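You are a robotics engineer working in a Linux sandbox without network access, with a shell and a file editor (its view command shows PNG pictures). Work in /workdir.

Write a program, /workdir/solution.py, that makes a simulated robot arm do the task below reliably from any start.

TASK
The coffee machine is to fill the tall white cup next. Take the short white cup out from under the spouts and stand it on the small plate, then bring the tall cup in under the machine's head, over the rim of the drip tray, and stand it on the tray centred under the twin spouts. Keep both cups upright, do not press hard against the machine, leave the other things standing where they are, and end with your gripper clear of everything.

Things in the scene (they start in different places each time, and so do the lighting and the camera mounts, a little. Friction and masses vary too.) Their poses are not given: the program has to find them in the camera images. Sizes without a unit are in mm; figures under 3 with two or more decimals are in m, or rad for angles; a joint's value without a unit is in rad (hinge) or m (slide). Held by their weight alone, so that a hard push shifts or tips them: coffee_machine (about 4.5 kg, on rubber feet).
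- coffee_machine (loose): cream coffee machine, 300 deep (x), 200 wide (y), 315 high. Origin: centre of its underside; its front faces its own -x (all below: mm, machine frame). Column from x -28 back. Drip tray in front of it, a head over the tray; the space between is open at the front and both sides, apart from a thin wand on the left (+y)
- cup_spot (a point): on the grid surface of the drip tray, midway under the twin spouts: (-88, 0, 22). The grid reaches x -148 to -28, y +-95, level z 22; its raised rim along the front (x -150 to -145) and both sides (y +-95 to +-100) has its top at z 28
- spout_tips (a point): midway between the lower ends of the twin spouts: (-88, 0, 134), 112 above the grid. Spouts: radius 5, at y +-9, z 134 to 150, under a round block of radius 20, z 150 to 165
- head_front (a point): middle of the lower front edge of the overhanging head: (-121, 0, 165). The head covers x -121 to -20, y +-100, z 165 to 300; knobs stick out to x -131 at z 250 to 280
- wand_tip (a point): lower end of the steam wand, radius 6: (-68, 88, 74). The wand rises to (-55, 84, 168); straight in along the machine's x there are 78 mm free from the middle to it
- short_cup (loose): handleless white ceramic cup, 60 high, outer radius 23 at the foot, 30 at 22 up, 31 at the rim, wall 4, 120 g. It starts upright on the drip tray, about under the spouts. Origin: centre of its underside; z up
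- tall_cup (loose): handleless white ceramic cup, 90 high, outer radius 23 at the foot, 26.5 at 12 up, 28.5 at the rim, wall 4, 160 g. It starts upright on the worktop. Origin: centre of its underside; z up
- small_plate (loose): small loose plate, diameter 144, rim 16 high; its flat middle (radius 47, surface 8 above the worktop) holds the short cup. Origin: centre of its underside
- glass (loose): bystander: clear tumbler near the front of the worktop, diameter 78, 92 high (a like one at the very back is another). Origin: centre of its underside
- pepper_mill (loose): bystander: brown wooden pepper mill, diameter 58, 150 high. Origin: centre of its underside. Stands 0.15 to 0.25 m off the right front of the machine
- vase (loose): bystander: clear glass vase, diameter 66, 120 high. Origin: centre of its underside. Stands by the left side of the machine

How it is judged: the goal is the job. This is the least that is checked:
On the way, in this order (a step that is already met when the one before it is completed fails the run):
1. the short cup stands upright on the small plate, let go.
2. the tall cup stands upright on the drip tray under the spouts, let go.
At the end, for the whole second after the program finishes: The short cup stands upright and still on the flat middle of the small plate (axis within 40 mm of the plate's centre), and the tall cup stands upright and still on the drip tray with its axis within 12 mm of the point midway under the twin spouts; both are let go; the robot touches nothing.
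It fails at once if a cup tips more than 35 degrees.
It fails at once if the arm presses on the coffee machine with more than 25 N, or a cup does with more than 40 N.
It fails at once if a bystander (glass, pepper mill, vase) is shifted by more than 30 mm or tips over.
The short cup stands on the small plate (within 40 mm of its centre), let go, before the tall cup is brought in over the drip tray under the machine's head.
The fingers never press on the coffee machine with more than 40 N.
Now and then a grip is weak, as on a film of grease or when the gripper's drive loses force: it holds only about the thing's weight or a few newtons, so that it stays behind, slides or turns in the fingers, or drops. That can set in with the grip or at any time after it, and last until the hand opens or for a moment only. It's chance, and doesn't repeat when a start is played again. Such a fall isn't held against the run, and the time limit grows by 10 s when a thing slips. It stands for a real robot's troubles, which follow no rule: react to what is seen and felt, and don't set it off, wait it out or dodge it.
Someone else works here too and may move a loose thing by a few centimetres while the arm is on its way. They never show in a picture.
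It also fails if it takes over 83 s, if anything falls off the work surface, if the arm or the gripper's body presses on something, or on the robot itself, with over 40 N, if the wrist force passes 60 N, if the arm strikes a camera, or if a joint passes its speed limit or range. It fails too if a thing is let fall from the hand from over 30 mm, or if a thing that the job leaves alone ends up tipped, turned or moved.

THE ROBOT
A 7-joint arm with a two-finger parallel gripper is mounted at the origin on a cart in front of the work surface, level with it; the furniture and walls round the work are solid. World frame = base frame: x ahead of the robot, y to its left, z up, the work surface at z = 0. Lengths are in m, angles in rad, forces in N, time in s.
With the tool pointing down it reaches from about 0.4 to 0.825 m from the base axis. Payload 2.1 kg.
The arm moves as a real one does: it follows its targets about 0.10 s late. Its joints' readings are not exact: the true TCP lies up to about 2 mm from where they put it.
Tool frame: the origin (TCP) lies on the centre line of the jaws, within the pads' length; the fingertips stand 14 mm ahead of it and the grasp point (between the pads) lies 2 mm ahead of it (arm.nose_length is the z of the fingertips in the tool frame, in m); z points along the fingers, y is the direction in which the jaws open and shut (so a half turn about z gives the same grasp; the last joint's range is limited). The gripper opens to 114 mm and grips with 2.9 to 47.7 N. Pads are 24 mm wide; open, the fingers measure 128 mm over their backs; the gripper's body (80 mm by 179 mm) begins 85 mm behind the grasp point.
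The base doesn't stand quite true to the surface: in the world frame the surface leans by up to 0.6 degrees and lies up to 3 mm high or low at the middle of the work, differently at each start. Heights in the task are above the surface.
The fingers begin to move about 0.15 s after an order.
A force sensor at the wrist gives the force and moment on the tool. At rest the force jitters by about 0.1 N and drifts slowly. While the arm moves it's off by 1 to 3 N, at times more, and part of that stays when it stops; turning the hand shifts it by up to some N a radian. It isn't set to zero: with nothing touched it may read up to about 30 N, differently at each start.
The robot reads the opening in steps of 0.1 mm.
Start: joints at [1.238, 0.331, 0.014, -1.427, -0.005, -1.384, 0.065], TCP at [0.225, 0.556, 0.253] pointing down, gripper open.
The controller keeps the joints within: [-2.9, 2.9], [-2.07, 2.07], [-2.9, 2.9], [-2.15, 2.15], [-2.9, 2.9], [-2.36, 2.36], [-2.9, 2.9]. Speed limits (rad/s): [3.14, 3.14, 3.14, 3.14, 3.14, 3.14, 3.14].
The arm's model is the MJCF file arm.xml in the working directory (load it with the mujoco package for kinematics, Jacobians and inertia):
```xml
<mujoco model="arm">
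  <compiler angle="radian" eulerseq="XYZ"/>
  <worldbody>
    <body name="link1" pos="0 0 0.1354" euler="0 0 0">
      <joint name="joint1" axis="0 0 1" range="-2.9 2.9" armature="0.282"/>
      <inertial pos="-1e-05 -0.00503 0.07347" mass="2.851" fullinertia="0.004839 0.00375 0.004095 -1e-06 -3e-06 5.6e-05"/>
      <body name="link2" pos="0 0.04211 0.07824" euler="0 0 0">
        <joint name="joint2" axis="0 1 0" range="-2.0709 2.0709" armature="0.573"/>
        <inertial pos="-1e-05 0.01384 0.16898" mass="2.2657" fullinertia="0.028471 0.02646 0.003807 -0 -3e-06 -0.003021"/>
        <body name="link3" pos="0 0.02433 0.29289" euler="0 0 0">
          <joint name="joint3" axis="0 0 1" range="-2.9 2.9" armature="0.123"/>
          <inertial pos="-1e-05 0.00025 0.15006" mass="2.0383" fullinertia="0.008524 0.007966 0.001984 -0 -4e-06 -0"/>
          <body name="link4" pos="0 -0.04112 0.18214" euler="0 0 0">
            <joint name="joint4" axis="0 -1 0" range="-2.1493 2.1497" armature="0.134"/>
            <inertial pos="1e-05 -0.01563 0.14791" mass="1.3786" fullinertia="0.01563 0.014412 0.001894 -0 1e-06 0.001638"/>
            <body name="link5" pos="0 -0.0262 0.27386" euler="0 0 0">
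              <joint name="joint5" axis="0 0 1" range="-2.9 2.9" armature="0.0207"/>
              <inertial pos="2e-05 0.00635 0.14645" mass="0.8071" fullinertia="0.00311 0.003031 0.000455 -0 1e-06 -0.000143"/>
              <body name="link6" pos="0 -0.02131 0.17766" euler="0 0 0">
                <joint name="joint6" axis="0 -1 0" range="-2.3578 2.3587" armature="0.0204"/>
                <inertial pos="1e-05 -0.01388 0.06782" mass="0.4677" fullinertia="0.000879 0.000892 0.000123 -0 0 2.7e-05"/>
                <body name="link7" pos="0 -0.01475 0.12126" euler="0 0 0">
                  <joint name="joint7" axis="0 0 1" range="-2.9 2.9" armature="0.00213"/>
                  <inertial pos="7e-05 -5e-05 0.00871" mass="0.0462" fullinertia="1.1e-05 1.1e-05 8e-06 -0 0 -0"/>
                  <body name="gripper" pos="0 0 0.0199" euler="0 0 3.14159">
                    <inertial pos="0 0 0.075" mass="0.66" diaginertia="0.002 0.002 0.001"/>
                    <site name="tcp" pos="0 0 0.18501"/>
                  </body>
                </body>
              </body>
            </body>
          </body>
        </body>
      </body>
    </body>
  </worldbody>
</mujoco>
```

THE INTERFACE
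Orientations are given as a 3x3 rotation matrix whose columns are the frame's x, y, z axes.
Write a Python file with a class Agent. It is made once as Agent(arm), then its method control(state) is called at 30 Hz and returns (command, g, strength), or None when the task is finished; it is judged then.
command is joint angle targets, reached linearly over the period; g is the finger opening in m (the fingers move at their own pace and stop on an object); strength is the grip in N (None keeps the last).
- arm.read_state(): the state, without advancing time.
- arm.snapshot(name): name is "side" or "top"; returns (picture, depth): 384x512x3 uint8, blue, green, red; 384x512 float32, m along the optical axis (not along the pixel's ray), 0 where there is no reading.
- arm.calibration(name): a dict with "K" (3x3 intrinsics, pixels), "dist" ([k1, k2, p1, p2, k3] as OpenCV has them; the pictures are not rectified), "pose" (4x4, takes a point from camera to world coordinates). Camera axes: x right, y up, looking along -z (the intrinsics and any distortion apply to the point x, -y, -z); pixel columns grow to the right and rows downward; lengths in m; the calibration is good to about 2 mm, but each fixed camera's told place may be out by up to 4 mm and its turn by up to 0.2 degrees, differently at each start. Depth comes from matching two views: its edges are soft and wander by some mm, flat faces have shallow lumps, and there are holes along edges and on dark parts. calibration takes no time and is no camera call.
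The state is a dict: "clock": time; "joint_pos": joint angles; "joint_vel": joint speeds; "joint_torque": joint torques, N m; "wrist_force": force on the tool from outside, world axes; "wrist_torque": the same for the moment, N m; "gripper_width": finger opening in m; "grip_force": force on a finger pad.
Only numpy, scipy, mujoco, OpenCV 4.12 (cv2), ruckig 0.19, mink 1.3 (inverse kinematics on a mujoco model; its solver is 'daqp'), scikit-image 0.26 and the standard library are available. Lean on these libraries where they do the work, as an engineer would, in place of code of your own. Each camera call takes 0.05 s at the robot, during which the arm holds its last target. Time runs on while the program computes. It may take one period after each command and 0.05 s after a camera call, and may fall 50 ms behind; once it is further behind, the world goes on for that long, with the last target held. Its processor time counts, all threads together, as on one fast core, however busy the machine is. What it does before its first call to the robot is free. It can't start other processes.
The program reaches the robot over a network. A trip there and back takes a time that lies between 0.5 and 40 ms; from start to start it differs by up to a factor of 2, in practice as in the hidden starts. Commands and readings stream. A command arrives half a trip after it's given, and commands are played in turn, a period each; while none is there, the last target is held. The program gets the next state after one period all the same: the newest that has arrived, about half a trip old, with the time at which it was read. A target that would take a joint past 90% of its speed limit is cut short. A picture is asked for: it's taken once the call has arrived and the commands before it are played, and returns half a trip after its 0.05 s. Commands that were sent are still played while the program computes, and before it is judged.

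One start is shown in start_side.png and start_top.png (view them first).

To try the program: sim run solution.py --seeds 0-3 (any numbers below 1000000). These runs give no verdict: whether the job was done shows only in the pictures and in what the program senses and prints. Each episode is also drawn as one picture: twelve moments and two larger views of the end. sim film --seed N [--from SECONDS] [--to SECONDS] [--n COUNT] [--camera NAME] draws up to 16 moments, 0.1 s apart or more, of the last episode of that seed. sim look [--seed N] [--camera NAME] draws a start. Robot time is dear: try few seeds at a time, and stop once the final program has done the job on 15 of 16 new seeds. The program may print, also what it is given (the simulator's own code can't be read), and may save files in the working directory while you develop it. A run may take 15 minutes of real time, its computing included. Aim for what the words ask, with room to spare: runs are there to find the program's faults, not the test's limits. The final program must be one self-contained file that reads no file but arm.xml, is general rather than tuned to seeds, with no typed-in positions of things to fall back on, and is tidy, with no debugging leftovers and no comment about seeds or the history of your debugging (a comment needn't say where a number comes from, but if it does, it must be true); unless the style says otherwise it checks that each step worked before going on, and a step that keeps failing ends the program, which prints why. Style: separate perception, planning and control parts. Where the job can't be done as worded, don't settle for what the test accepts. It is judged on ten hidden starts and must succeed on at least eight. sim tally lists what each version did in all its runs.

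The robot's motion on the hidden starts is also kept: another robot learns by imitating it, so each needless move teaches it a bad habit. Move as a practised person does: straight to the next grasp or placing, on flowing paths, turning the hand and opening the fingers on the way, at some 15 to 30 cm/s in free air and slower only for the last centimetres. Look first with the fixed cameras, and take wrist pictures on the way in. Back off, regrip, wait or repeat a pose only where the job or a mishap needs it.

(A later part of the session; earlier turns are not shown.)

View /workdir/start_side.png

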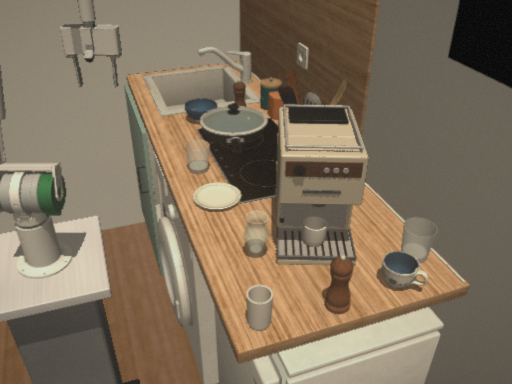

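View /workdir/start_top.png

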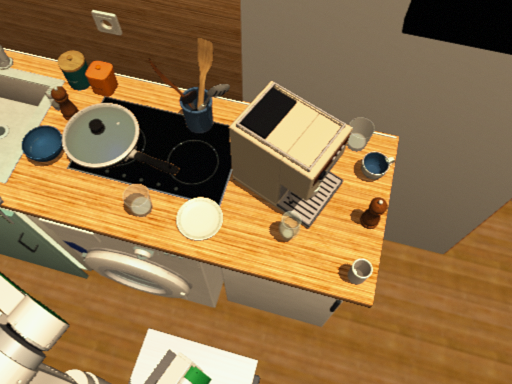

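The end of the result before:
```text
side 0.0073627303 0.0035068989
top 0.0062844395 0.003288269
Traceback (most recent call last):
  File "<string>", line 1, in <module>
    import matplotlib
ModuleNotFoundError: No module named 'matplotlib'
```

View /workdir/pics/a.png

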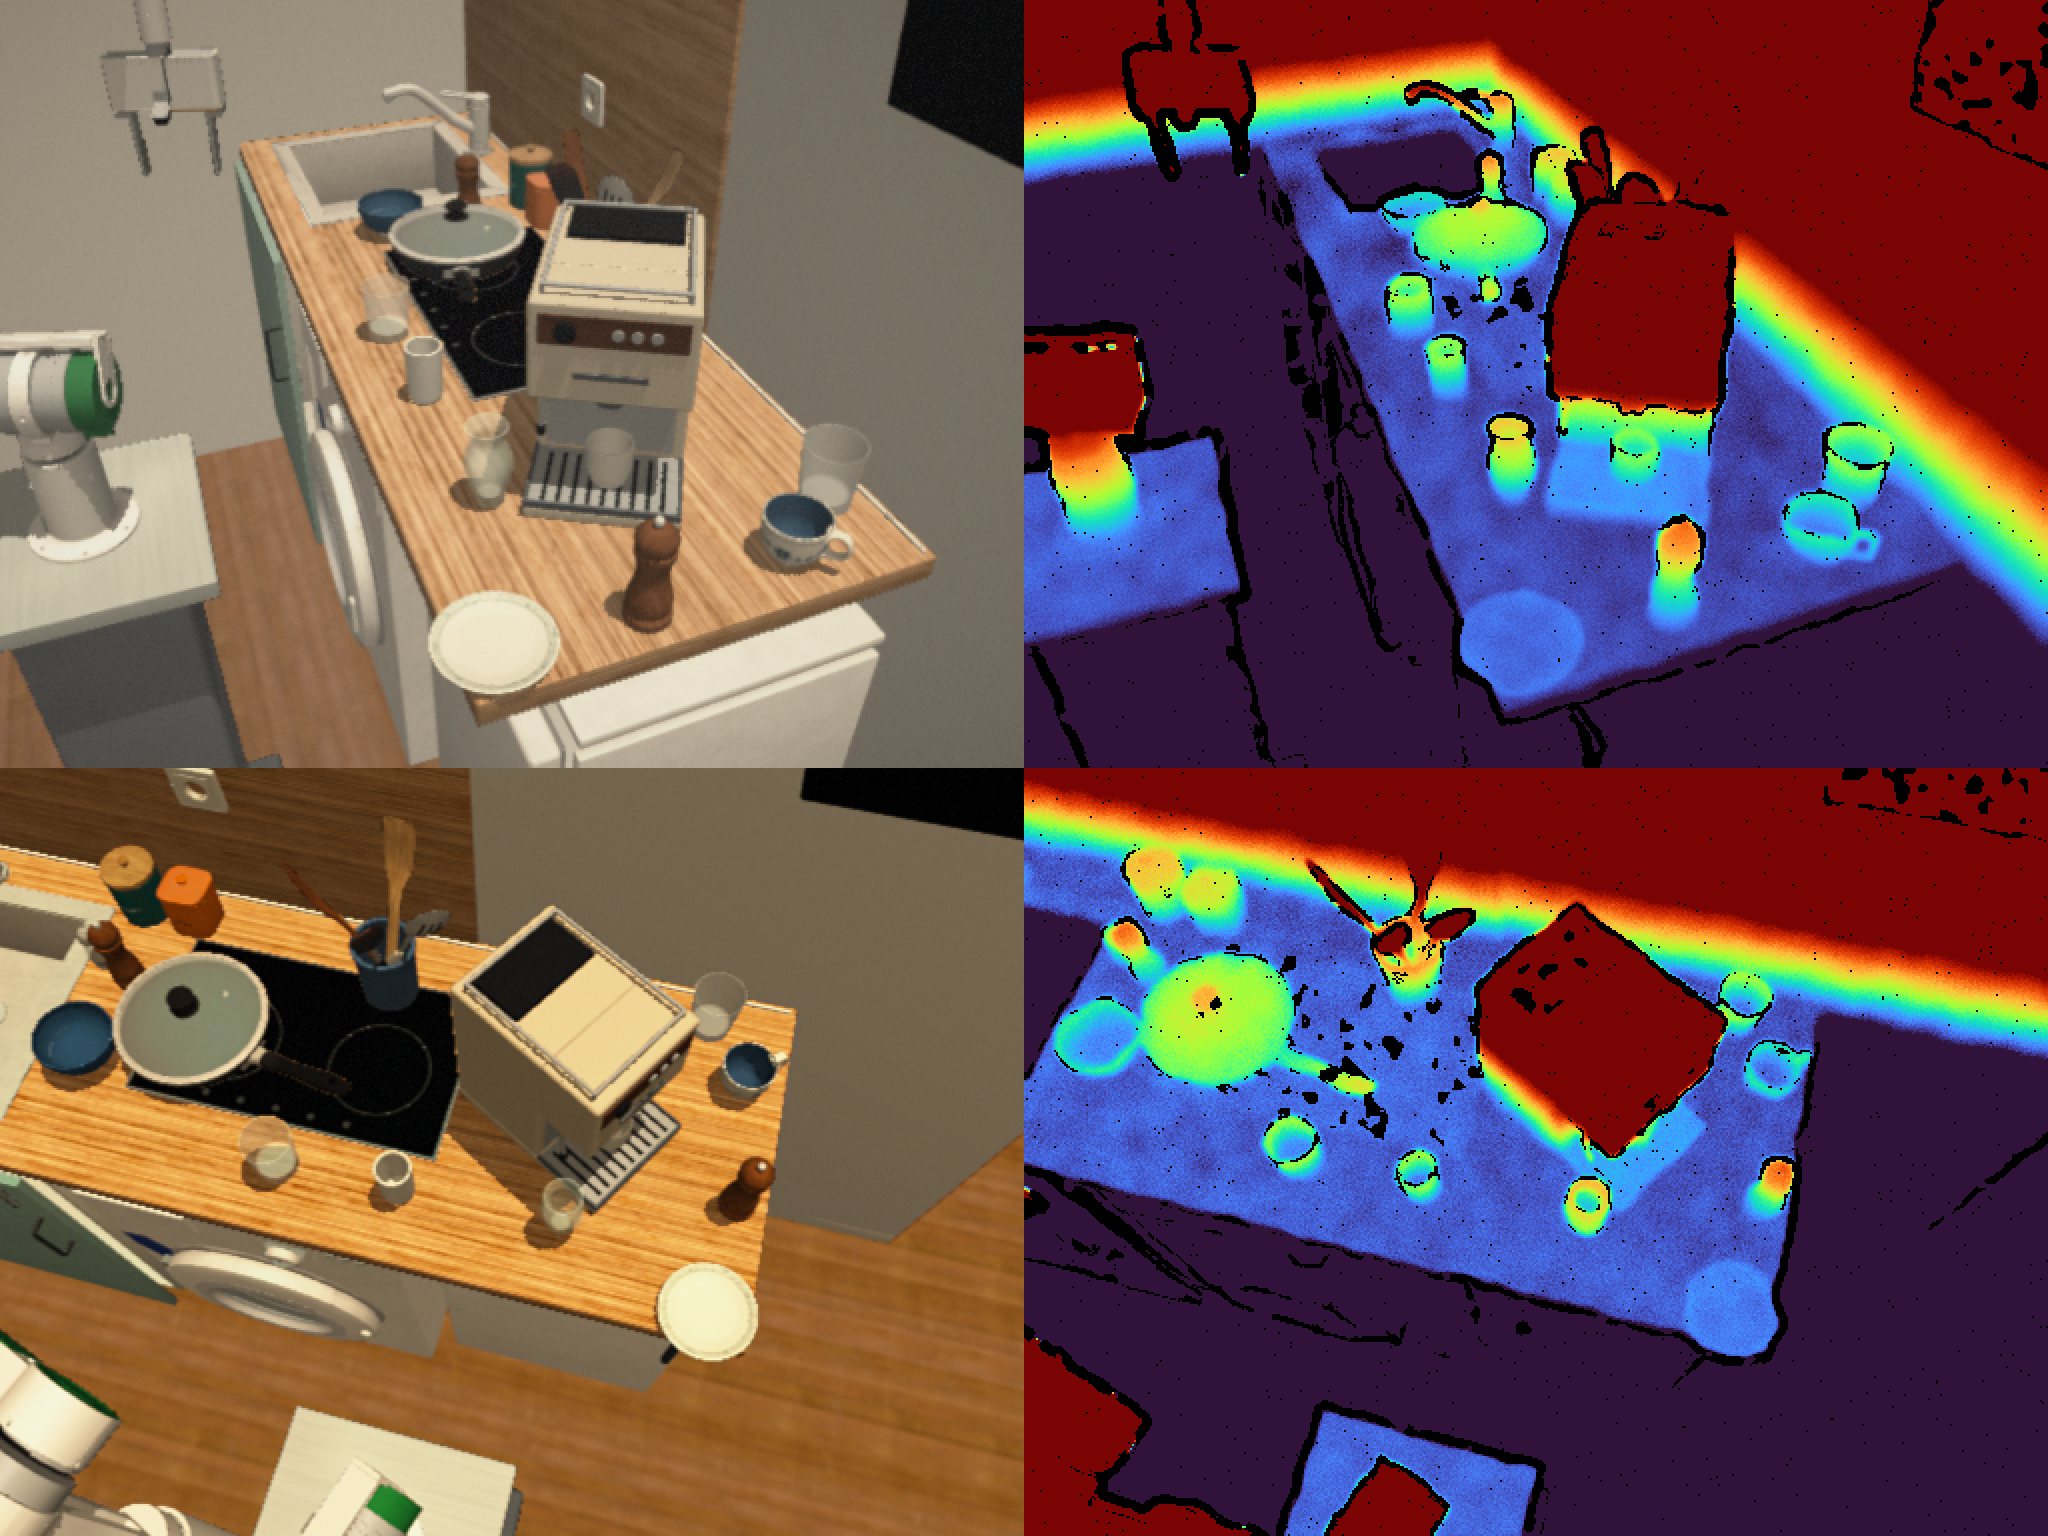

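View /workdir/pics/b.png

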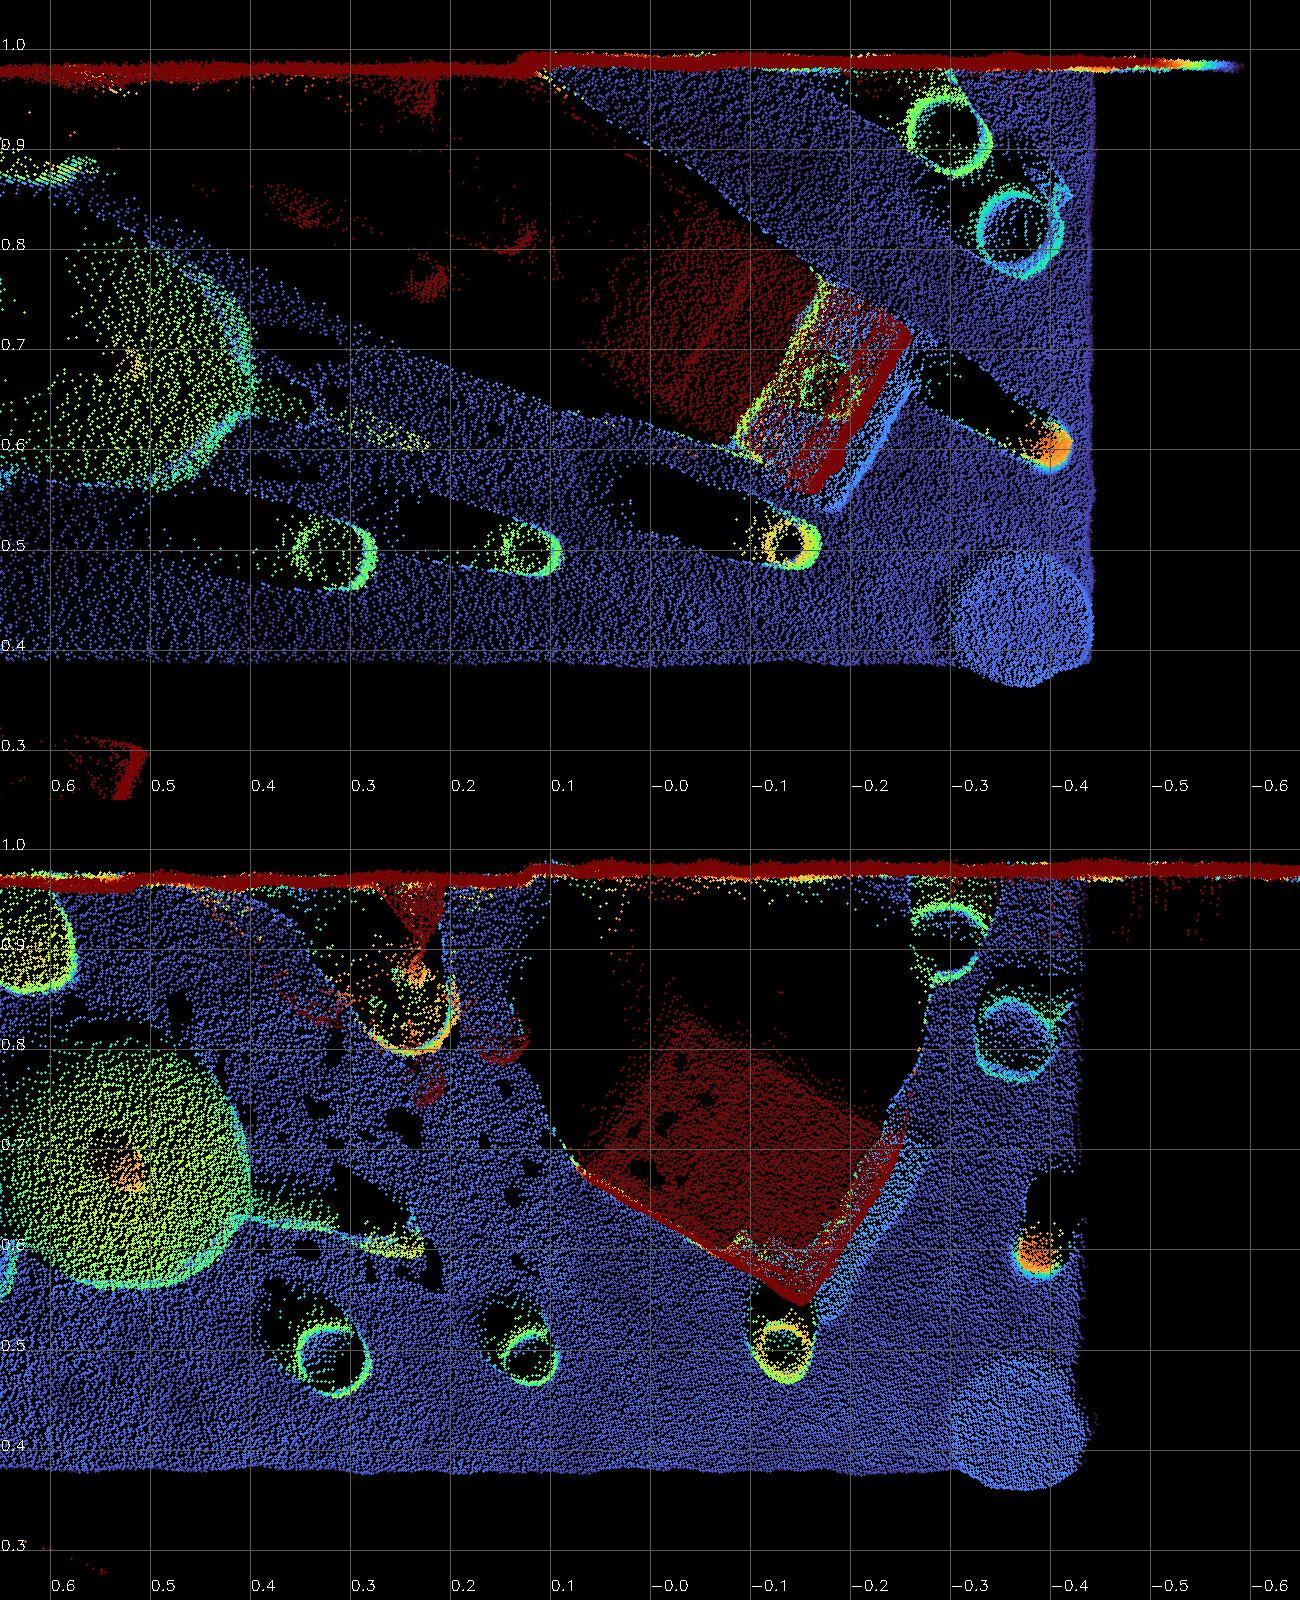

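```bash
cd /workdir; cat > dev/hand.py <<'E'
import numpy as np, pickle, mujoco, mink
from scipy.spatial.transform import Rotation as Rot
m=mujoco.MjModel.from_xml_path('arm.xml')
def Rt(az,pit,flip=1):
    z=np.array([np.cos(az)*np.cos(pit),np.sin(az)*np.cos(pit),-np.sin(pit)]);y=flip*np.array([-np.sin(az),np.cos(az),0]);return np.c_[np.cross(y,z),y,z]
def ik(p,R,q):
    c=mink.Configuration(m);c.update(q);t=mink.FrameTask('tcp','site',1,.3,lm_damping=.01)
    t.set_target(mink.SE3.from_rotation_and_translation(mink.SO3.from_matrix(R),np.array(p)))
    for i in range(200): c.integrate_inplace(mink.solve_ik(c,[t],1,'daqp',1e-2,limits=[mink.ConfigurationLimit(m)])*.5,1)
    print(np.round(c.q,2),np.abs(t.compute_error(c)).max())
    return c.q.copy()
q0=np.array([1.238, 0.331, 0.014, -1.427, -0.005, -1.384, 0.065])
d=mujoco.MjData(m);d.qpos[:]=q0;mujoco.mj_kinematics(m,d);print(d.site_xmat.reshape(3,3))
qa=q0.copy();qa[0]=-1.1
q1=ik([.3,-.6,.42],Rt(-1.2,1.57,1),qa)
q2=q1.copy();q2[6]+=1.57
q3=q1.copy();q3[6]+=2.7 if q1[6]<0 else -2.7
class Agent:
    def __init__(s,arm): s.arm=arm;s.g=s.run();s.log=[];s.shots=[]
    def run(s):
        q=s.st['joint_pos'].copy()
        for t,T,g in((q1,3,.114),(q2,1.3,.114),(q1-np.eye(7)[6]*1.57,2.2,.06),):
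            n=int(T*30)
            for i in range(n+12):
                u=min(1,(i+1)/n);u=u**3*(10-15*u+6*u*u);c=q+(t-q)*u
                s.log.append((s.st,c,g));yield c,g,20
            q=t
            s.shots.append((s.st,{n:(s.arm.snapshot(n),s.arm.calibration(n)) for n in('side','top')}))
        pickle.dump((s.log,s.shots),open('/workdir/data/hand.pkl','wb'))
    def control(s,st):
        s.st=st;return next(s.g,None)
E
python dev/hand.py && sim run dev/hand.py --seeds 0; cat > dev/v3.py <<'E'
from common import *
log,shots=pickle.load(open('/workdir/data/hand.pkl','rb'))
cv2.imwrite('/workdir/pics/a.png',cv2.resize(np.vstack([np.hstack([s[1][n][0][0] for s in shots]) for n in('side','top')]),None,fx=1.3,fy=1.3,interpolation=cv2.INTER_CUBIC))
E
python dev/v3.py; ls pics
```

View /workdir/pics/a.png

```text
[[ 3.74282797e-01  9.27314583e-01  2.27130547e-04]
 [ 9.27314545e-01 -3.74282666e-01 -4.70091318e-04]
 [-3.50911508e-04  3.86568553e-04 -9.99999864e-01]]
[-1.35  0.46  0.56 -0.89 -0.25 -1.84 -2.85] 1.1102230246251565e-16
seed 0: ran (9.4 s)
  peaks (forces smoothed over 0.04 s; joint_speed as a share of its limit): {'wrist_N': 1.38, 'joint_speed': 0.84}
  printed:
    [[ 3.74282797e-01  9.27314583e-01  2.27130547e-04]
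     [ 9.27314545e-01 -3.74282666e-01 -4.70091318e-04]
     [-3.50911508e-04  3.86568553e-04 -9.99999864e-01]]
    [-1.35  0.46  0.56 -0.89 -0.25 -1.84 -2.85] 1.1102230246251565e-16
seed 0 drawn, picture: /workdir/pics/film_13_0.png
1 run
a.png
all_side.png
all_top.png
b.png
film_13_0.png
```

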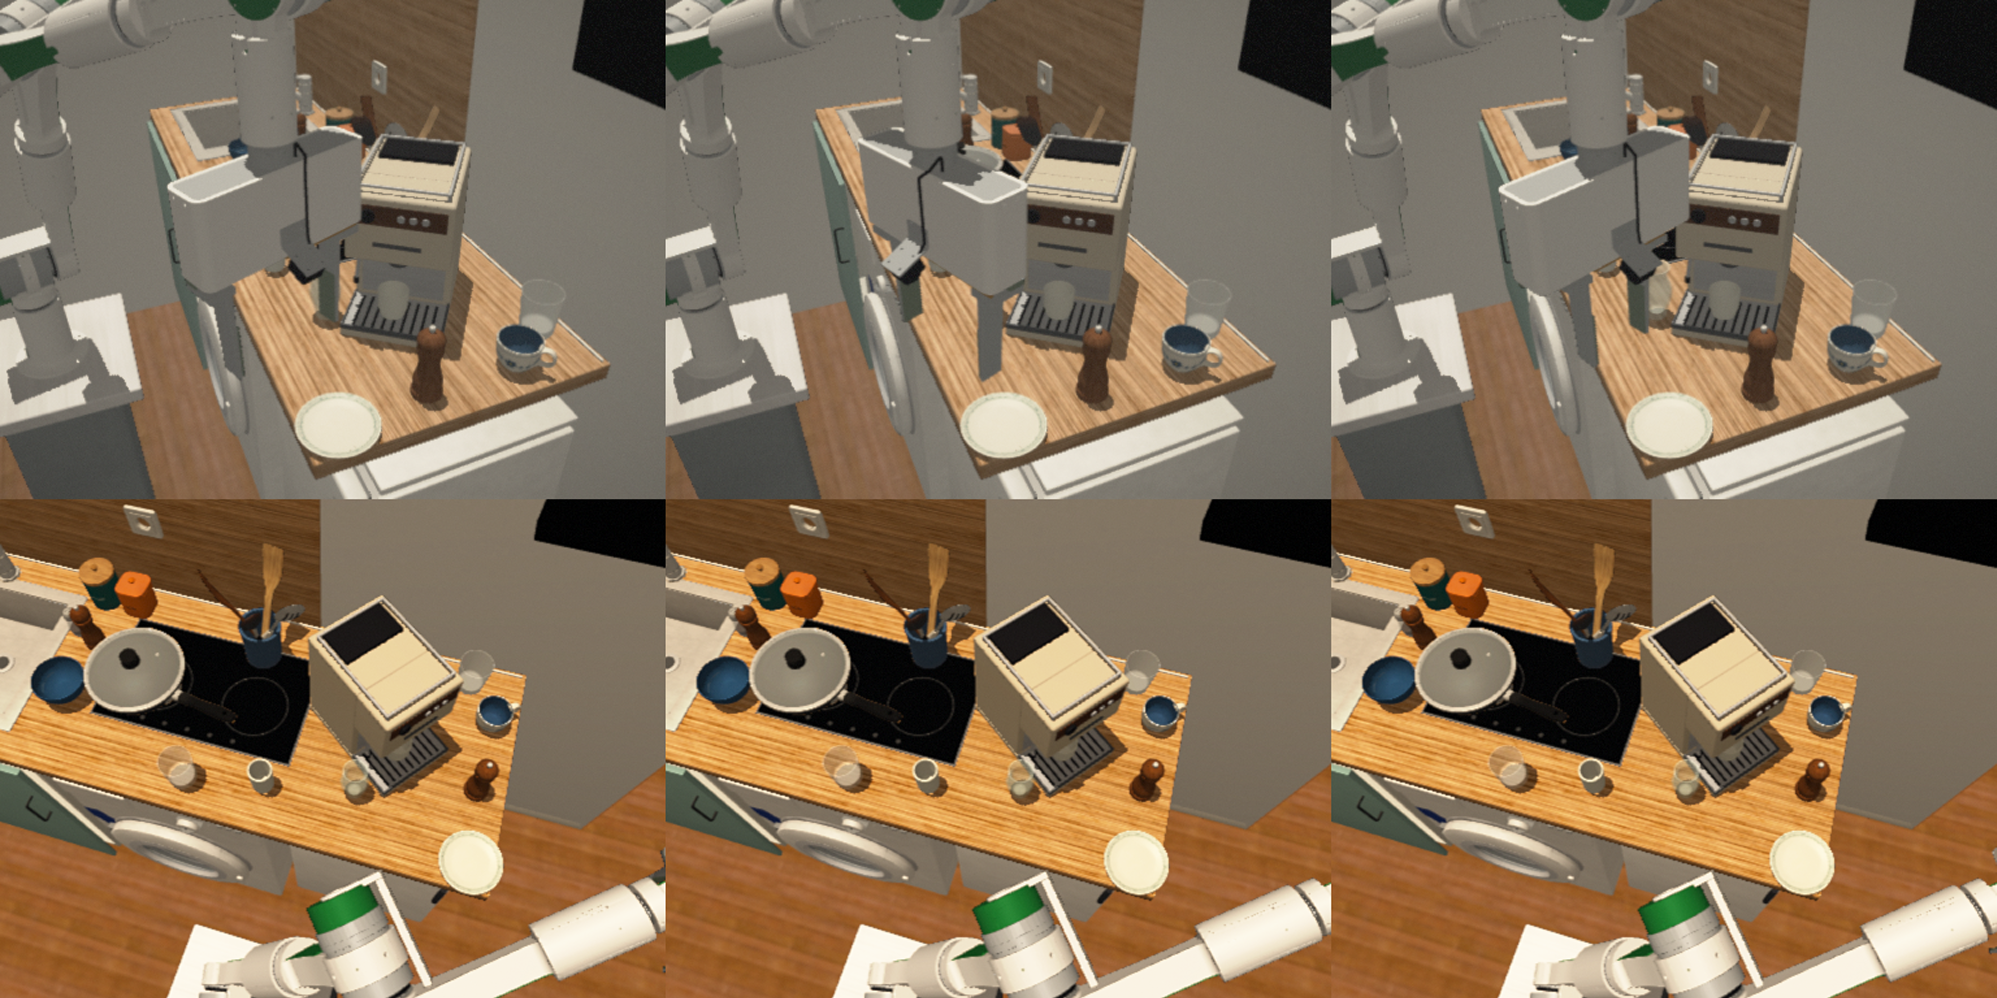

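```bash
cd /workdir; cat > dev/v4.py <<'E'
from common import *
import mujoco
m=mujoco.MjModel.from_xml_path('/workdir/arm.xml');d=mujoco.MjData(m)
log,shots=pickle.load(open('/workdir/data/hand.pkl','rb'))
def fk(q): d.qpos[:]=q;mujoco.mj_kinematics(m,d);return d.site_xpos[0].copy(),d.site_xmat[0].reshape(3,3).copy()
T=np.zeros((1100,1600,3),np.uint8)
for k,(st,s) in enumerate(shots):
    p,R=fk(st['joint_pos']);(im,dep),cal=s['side'];P=(cloud(dep,cal)[dep>0]-p)@R
    P=P[(np.abs(P[:,:2]).max(1)<.15)&(P[:,2]<.04)&(P[:,2]>-.4)]
    for q in P:
        for a,o in((0,400),(1,1200)):
            T[int((q[2]+.4)*2400),int(q[a]*2400+o),k]=255
T=cv2.dilate(T,np.ones((2,2),np.uint8))
for z in np.arange(-.4,.04,.02): cv2.line(T,(0,int((z+.4)*2400)),(1600,int((z+.4)*2400)),(70,70,70));cv2.putText(T,'%d'%round(z*1000),(0,int((z+.4)*2400)),0,.5,(255,255,255))
for o in(400,1200):
  for x in np.arange(-.14,.141,.02): cv2.line(T,(int(x*2400+o),0),(int(x*2400+o),1100),(70,70,70));cv2.putText(T,'%d'%round(x*1000),(int(x*2400+o),1090),0,.4,(255,255,255))
cv2.imwrite('/workdir/pics/b.png',T)
np.set_printoptions(precision=4,suppress=True,linewidth=200)
for i in range(0,len(log),5):
    st,c,g=log[i];print(round(st['clock'],3),(fk(st['joint_pos'])[0]-fk(c)[0]).round(4),(fk(st['joint_pos'])[0]-fk(log[max(i-4,0)][1])[0]).round(4),st['wrist_force'].round(2),round(st['gripper_width'],4),st['grip_force'])
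E
python dev/v4.py
```

View /workdir/pics/b.png

View /workdir/pics/film_13_0.png

```text
0.0 [-0.  0. -0.] [-0.  0. -0.] [  6.9   13.29 -22.27] 0.1136 0.0
0.158 [-0.0036  0.0018 -0.0011] [-0.0003  0.0008 -0.0007] [  6.61  13.66 -22.44] 0.1136 0.0
0.325 [-0.0156  0.0059 -0.0021] [-0.0017  0.0014 -0.0004] [  6.29  13.21 -22.06] 0.1136 0.0
0.492 [-0.03    0.012  -0.0034] [-0.001   0.0009  0.0002] [  6.23  13.83 -22.17] 0.1136 0.0
0.658 [-0.0465  0.023  -0.0056] [-0.0013  0.0012  0.0002] [  5.66  14.12 -22.39] 0.1136 0.0
0.825 [-0.0604  0.04   -0.008 ] [-0.0017  0.0017  0.0001] [  5.25  13.59 -22.31] 0.1136 0.0
0.992 [-0.0672  0.0625 -0.0104] [-0.0018  0.0024 -0.    ] [  6.02  14.61 -22.98] 0.1136 0.0
1.158 [-0.0632  0.088  -0.0124] [-0.0016  0.0032 -0.0002] [  6.61  14.55 -22.41] 0.1136 0.0
1.325 [-0.0466  0.1111 -0.014 ] [-0.0009  0.0037 -0.0004] [  5.44  14.34 -22.73] 0.1136 0.0
1.492 [-0.0198  0.1255 -0.0149] [-0.      0.0038 -0.0006] [  7.1   14.73 -22.19] 0.1136 0.0
1.658 [ 0.0113  0.1266 -0.015 ] [ 0.0009  0.0034 -0.0007] [  6.85  13.48 -21.64] 0.1136 0.0
1.825 [ 0.0383  0.1128 -0.0144] [ 0.001   0.0011 -0.0009] [  6.4   13.55 -22.13] 0.1136 0.0
1.992 [ 0.0531  0.0873 -0.013 ] [-0.0013 -0.0034 -0.0009] [  5.92  12.99 -22.21] 0.1136 0.0
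2.158 [ 0.0568  0.0628 -0.0108] [-0.0022 -0.0033 -0.0008] [  4.55  12.57 -22.89] 0.1136 0.0
2.325 [ 0.0489  0.0398 -0.0082] [-0.0033 -0.0033 -0.0007] [  4.88  13.33 -21.9 ] 0.1136 0.0
2.492 [ 0.0337  0.0217 -0.0055] [-0.0044 -0.0033 -0.0005] [  3.65  12.54 -22.84] 0.1136 0.0
2.658 [ 0.0159  0.0095 -0.003 ] [-0.0056 -0.0026 -0.0003] [  4.35  12.71 -22.34] 0.1136 0.0
2.825 [ 0.0011  0.0025 -0.0011] [-0.0064 -0.0015 -0.0001] [  4.08  12.89 -22.1 ] 0.1136 0.0
2.992 [-0.002  -0.     -0.0001] [-0.0025 -0.0003 -0.0001] [  4.68  13.03 -22.47] 0.1136 0.0
3.158 [-0.0002  0.0007  0.    ] [-0.0002  0.0007  0.    ] [  4.7  12.8 -22.8] 0.1136 0.0
3.325 [ 0.0015  0.0011 -0.    ] [ 0.0015  0.0011 -0.    ] [  4.74  12.82 -22.43] 0.1136 0.0
3.625 [ 0.0011  0.0007 -0.    ] [ 0.0011  0.0007 -0.    ] [  4.41  12.88 -22.64] 0.1136 0.0
3.792 [0.0005 0.0003 0.0001] [0.0005 0.0003 0.0001] [  4.79  12.74 -22.27] 0.1136 0.0
3.958 [0.0003 0.0002 0.0001] [0.0003 0.0002 0.0001] [  5.04  13.53 -22.44] 0.1136 0.0
4.125 [0.0003 0.0002 0.0001] [0.0003 0.0002 0.0001] [  6.02  12.59 -22.59] 0.1136 0.0
4.292 [0.0002 0.0002 0.0001] [0.0002 0.0002 0.0001] [  6.79  13.47 -22.34] 0.1136 0.0
4.458 [0.0002 0.0001 0.0001] [0.0002 0.0001 0.0001] [  8.48  13.27 -22.57] 0.1136 0.0
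4.625 [0.0002 0.0001 0.0001] [0.0002 0.0001 0.0001] [  8.8   12.12 -22.42] 0.1136 0.0
4.792 [0.0002 0.0001 0.0001] [0.0002 0.0001 0.0001] [  8.4   12.13 -22.62] 0.1136 0.0
4.958 [0.0003 0.0001 0.0001] [0.0003 0.0001 0.0001] [  8.65  12.21 -22.57] 0.1136 0.0
5.125 [0.0003 0.0001 0.0001] [0.0003 0.0001 0.0001] [  8.41  12.13 -22.61] 0.1136 0.0
5.425 [ 0.0001 -0.     -0.    ] [ 0.0001 -0.     -0.    ] [  8.64  12.11 -22.51] 0.1136 0.0
5.592 [ 0.0001 -0.0001 -0.0001] [ 0.0001 -0.0001 -0.0001] [  8.29  12.25 -22.41] 0.109 0.0
5.758 [ 0.0001 -0.0001 -0.    ] [ 0.0001 -0.0001 -0.    ] [  8.61  12.28 -22.4 ] 0.0879 0.0
5.925 [ 0.0001 -0.0001 -0.    ] [ 0.0001 -0.0001 -0.    ] [  8.75  12.67 -21.84] 0.0655 0.0
6.092 [ 0.0001 -0.0001 -0.0001] [ 0.0001 -0.0001 -0.0001] [  8.12  13.32 -22.62] 0.0602 0.0
6.258 [ 0.0001 -0.0001 -0.0001] [ 0.0001 -0.0001 -0.0001] [  6.18  12.9  -22.24] 0.06 0.0
6.425 [ 0.0001 -0.0001 -0.0001] [ 0.0001 -0.0001 -0.0001] [  5.03  13.44 -22.83] 0.06 0.0
6.592 [ 0.0001 -0.     -0.0001] [ 0.0001 -0.     -0.0001] [  4.58  12.88 -22.59] 0.06 0.0
6.758 [ 0.     -0.0001 -0.0001] [ 0.     -0.0001 -0.0001] [  4.51  13.16 -22.38] 0.06 0.0
6.925 [ 0.0001 -0.0001 -0.0001] [ 0.0001 -0.0001 -0.0001] [  4.41  13.36 -22.52] 0.06 0.0
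7.092 [ 0.0001 -0.0001 -0.0001] [ 0.0001 -0.0001 -0.0001] [  4.32  13.27 -22.58] 0.06 0.0
7.258 [ 0.     -0.0001 -0.0001] [ 0.     -0.0001 -0.0001] [  4.42  13.19 -22.54] 0.06 0.0
7.425 [ 0.0001 -0.0001 -0.0001] [ 0.0001 -0.0001 -0.0001] [  4.5   13.15 -22.69] 0.06 0.0
7.592 [ 0.0001 -0.0001 -0.0001] [ 0.0001 -0.0001 -0.0001] [  4.72  13.19 -22.54] 0.06 0.0
7.758 [ 0.0001 -0.0001 -0.0001] [ 0.0001 -0.0001 -0.0001] [  4.8   13.32 -22.61] 0.06 0.0
7.925 [ 0.0001 -0.0001 -0.0001] [ 0.0001 -0.0001 -0.0001] [  4.81  13.26 -22.48] 0.06 0.0
```

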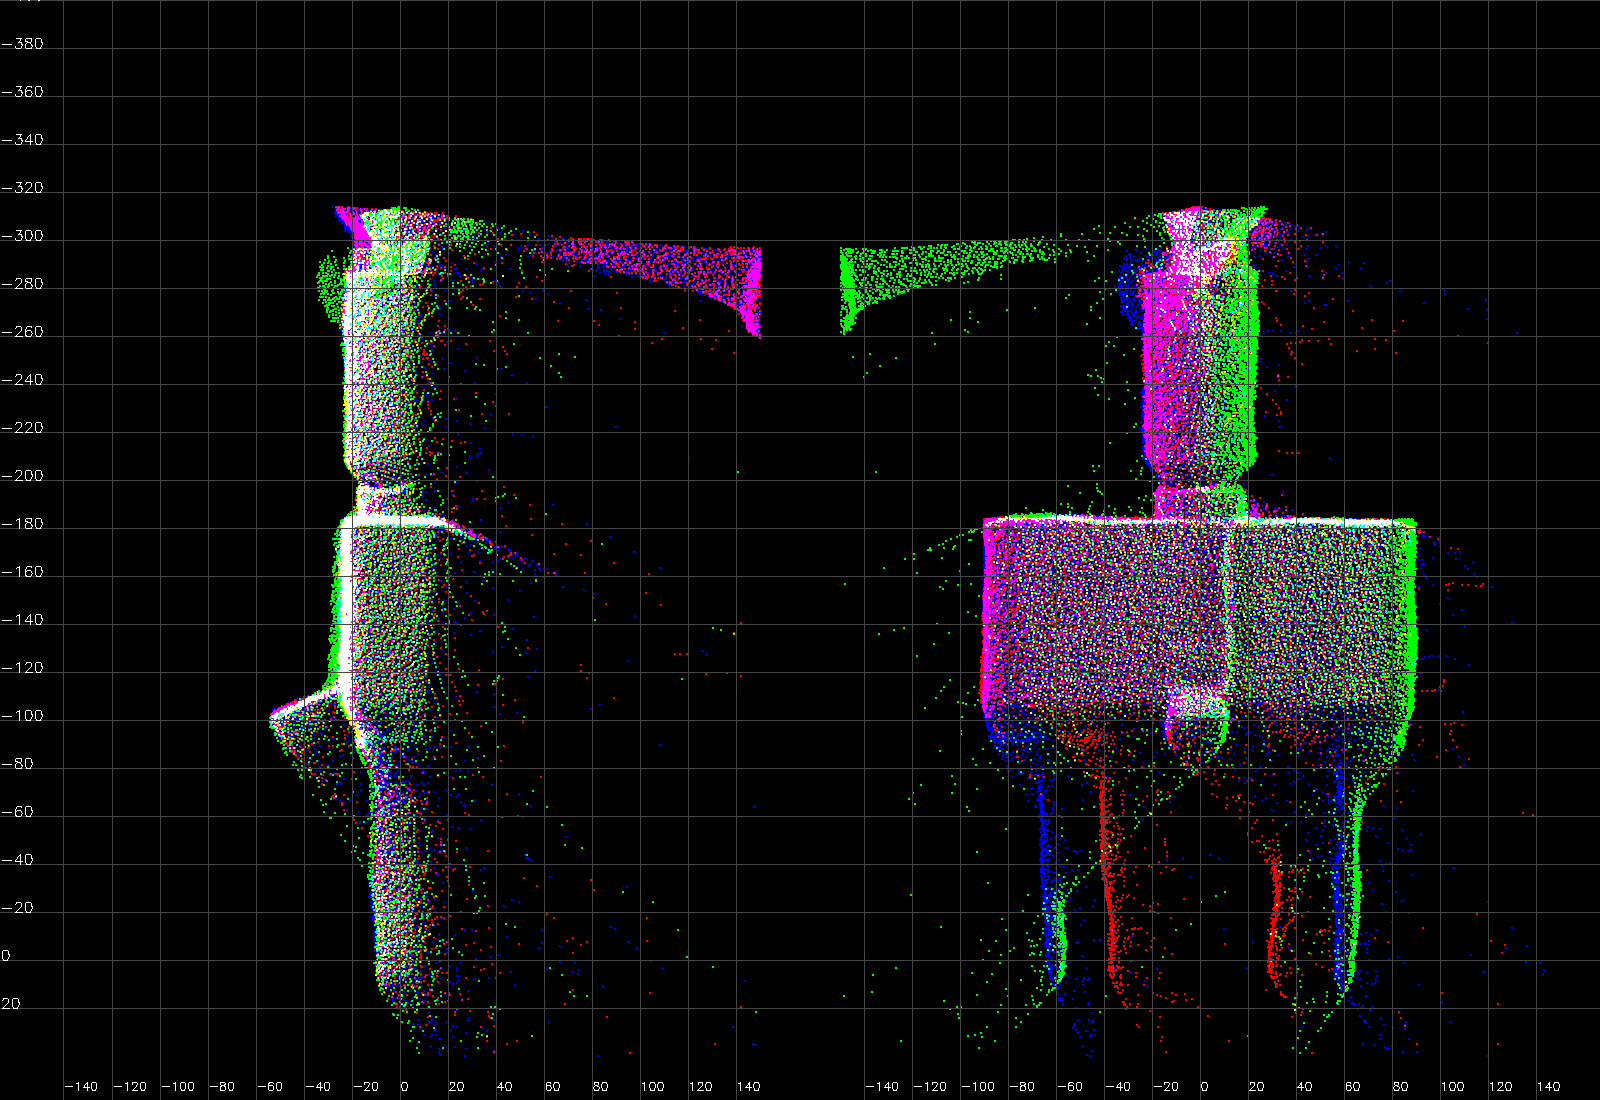

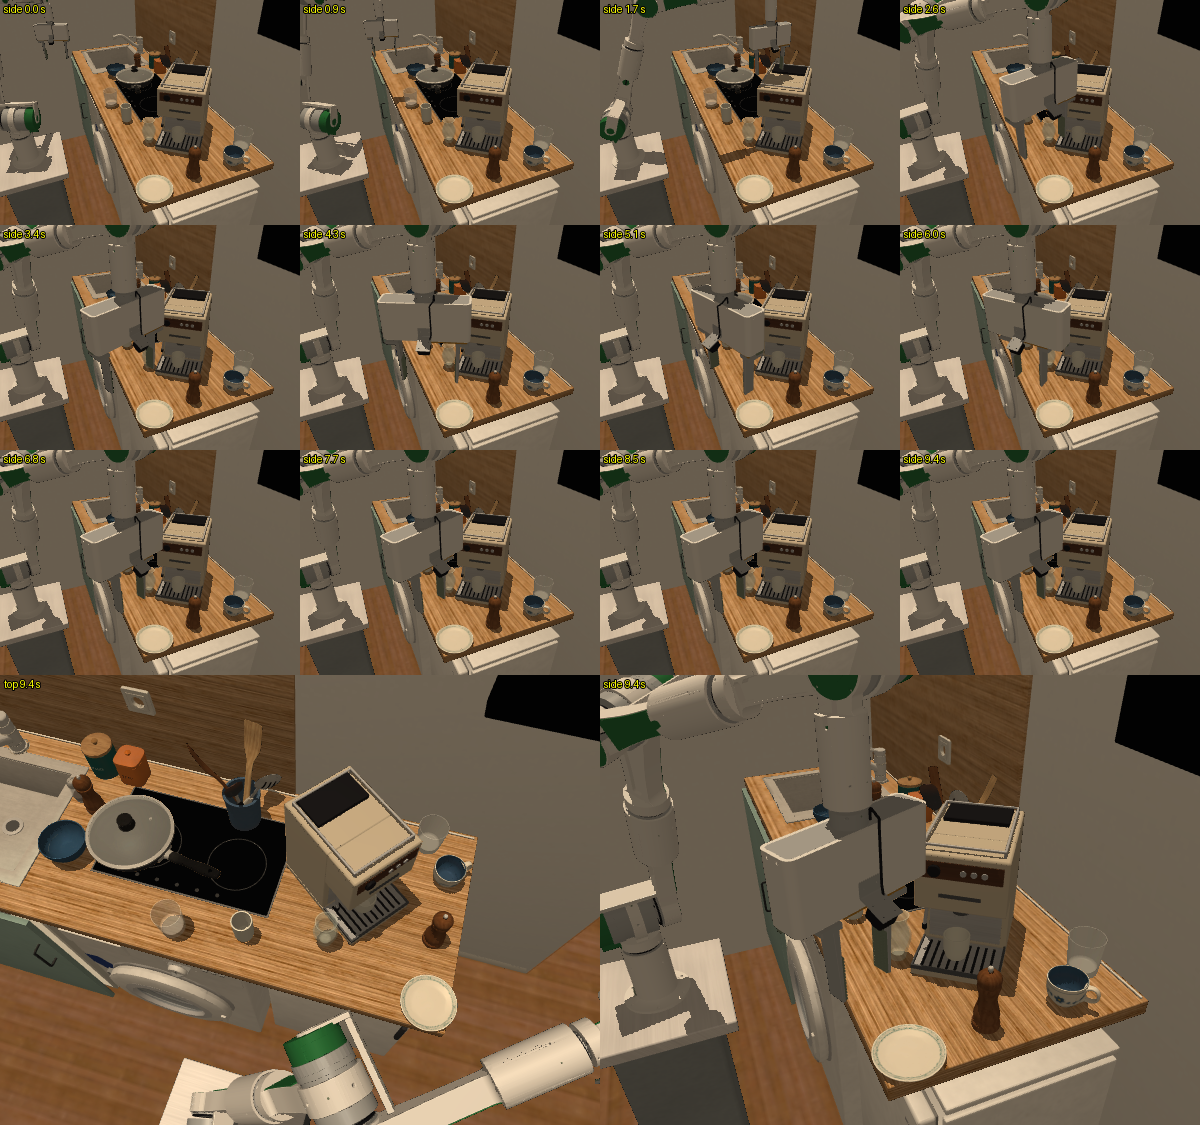

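```bash
cd /workdir; cat > dev/p1.py <<'E'
from common import *
from scipy.optimize import least_squares
from scipy import ndimage as ndi
np.set_printoptions(precision=1,suppress=True,linewidth=200)
BOX=np.array([[-28,150,-100,100,0,300],[-121,-20,-100,100,165,300],[-150,-28,-100,100,0,22]])/1000
def sdf(p):
    c=(BOX[:,::2]+BOX[:,1::2])/2;h=(BOX[:,1::2]-BOX[:,::2])/2
    q=np.abs(p[:,None]-c)-h
    return (np.linalg.norm(np.maximum(q,0),axis=2)+np.minimum(q.max(2),0)).min(1)
def loc(P,x):
    c,s=np.cos(x[3]),np.sin(x[3]);return (P-x[:3])@np.array([[c,-s,0],[s,c,0],[0,0,1]])
acc={'side':[],'top':[]}
for i in range(12):
    d=load(i);out=[];x=None
    for n in('top','side'):
        im,dep=d[n][0];P=cloud(dep,d[n+'_cal'])
        ok=(cv2.erode(dep,np.ones((3,3)))>0)&(cv2.dilate(dep,np.ones((3,3)))-cv2.erode(dep,np.ones((3,3)))<.035)
        P=P[ok];S=P[(abs(P[:,2])<.02)&(P[:,0]>.38)&(P[:,0]<.95)&(abs(P[:,1])<.5)][::5]
        A=np.c_[S[:,0]-.6,S[:,1],np.ones(len(S))];w=np.ones(len(S),bool)
        for t in(.01,.006,.005,.004): pl=np.linalg.lstsq(A[w],S[w,2],rcond=None)[0];w=abs(A@pl-S[:,2])<t
        P[:,2]-=np.c_[P[:,0]-.6,P[:,1],np.ones(len(P))]@pl
        if x is None:
            T=P[(abs(P[:,2]-.3)<.02)&(P[:,0]<.92)&(P[:,0]>.45)&(P[:,1]<.12)];x=np.r_[np.median(T[:,:2],0),0,1.05]
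        for t in(.03,.015,.008):
            L=loc(P,x);Q=P[(abs(L[:,0])<.18)&(abs(L[:,1])<.12)&(L[:,2]>.012)&(L[:,2]<.29)];Q=Q[abs(sdf(loc(Q,x)))<t][::2]
            r=least_squares(lambda y:sdf(loc(Q,np.r_[y[:2],0,y[2]])),x[[0,1,3]],loss='soft_l1',f_scale=.002).x;x=np.r_[r[:2],0,r[2]]
        L=loc(P,x);acc[n].append(L[(abs(L[:,0])<.18)&(abs(L[:,1])<.13)&(L[:,2]<.34)])
        out+=[n,pl*1000,np.r_[x[:2]*1000,np.degrees(x[3])]]
    print(i,*out)
rows=[]
for n in acc:
    L=np.vstack(acc[n]);r=[]
    for a,b,o in((0,2,.02),(1,2,.02),(0,1,.18)):
        H=np.histogram2d(L[:,b]+o,L[:,a],bins=360,range=[[0,.36],[-.18,.18]])[0][::-1]
        im=cv2.resize(np.clip(np.log1p(H)*60,0,255).astype(np.uint8),None,fx=2,fy=2);im=cv2.cvtColor(im,8)
        for B in BOX: cv2.rectangle(im,(int((B[2*a]+.18)*2000),int(720-(B[2*b]+o)*2000)),(int((B[2*a+1]+.18)*2000),int(720-(B[2*b+1]+o)*2000)),(0,0,255))
        r.append(im)
    rows.append(np.hstack(r))
cv2.imwrite('/workdir/pics/b.png',np.vstack(rows))
E
python dev/p1.py
```

View /workdir/pics/b.png

```text
0 top [-3.   4.2  0.8] [ 692.1 -103.2   59.6] side [-8.2  0.2 -4.3] [ 695.1 -104.5   59.3]
1 top [7.6 9.1 8.4] [ 715.3 -106.7   52.1] side [-3.1  9.2  1.7] [ 708.3 -101.3   51.8]
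2 top [11.5 12.3 -2.3] [ 725.2 -115.9   60.4] side [ 4.9 15.9  1.3] [ 714.1 -106.3   60.4]
3 top [13.7  2.9  5.7] [ 690.  -110.1   61.4] side [ 7.4  2.6 -4.9] [ 689.2 -103.6   60.9]
4 top [-2.6 -0.4  5.9] [ 703.9 -115.2   68.5] side [-3.2  5.7  1.2] [ 709.5 -112.6   67.7]
5 top [ 5.6 10.1 -1.1] [ 690.  -123.2   54.8] side [ 0.4 12.8  2.6] [ 682.9 -116.3   54.8]
6 top [1.3 3.8 9. ] [ 711.7 -117.2   68.7] side [-2.2  7.8 -0.3] [ 714.9 -107.7   67.7]
7 top [14.  12.3  8.4] [ 689.9 -110.6   54.6] side [ 6.1 10.4  4.4] [ 681.4 -107.6   55.3]
8 top [2.2 3.3 3.5] [ 707.6 -110.5   56. ] side [-3.  -0.1  1.9] [ 705.3 -113.8   56.5]
9 top [ 0.1 -1.7  6.8] [ 725.9 -102.4   64.8] side [-7.5  4.3 -4.7] [715.4 -92.   65.3]
10 top [0.6 9.6 3.4] [ 725.2 -109.6   54.5] side [-7.1 11.3  4.1] [ 718.1 -100.3   54.1]
11 top [ 7.2 -0.  -6.6] [ 712.  -109.9   62. ] side [5.3 4.3 3.9] [ 713.4 -107.8   61.9]
```

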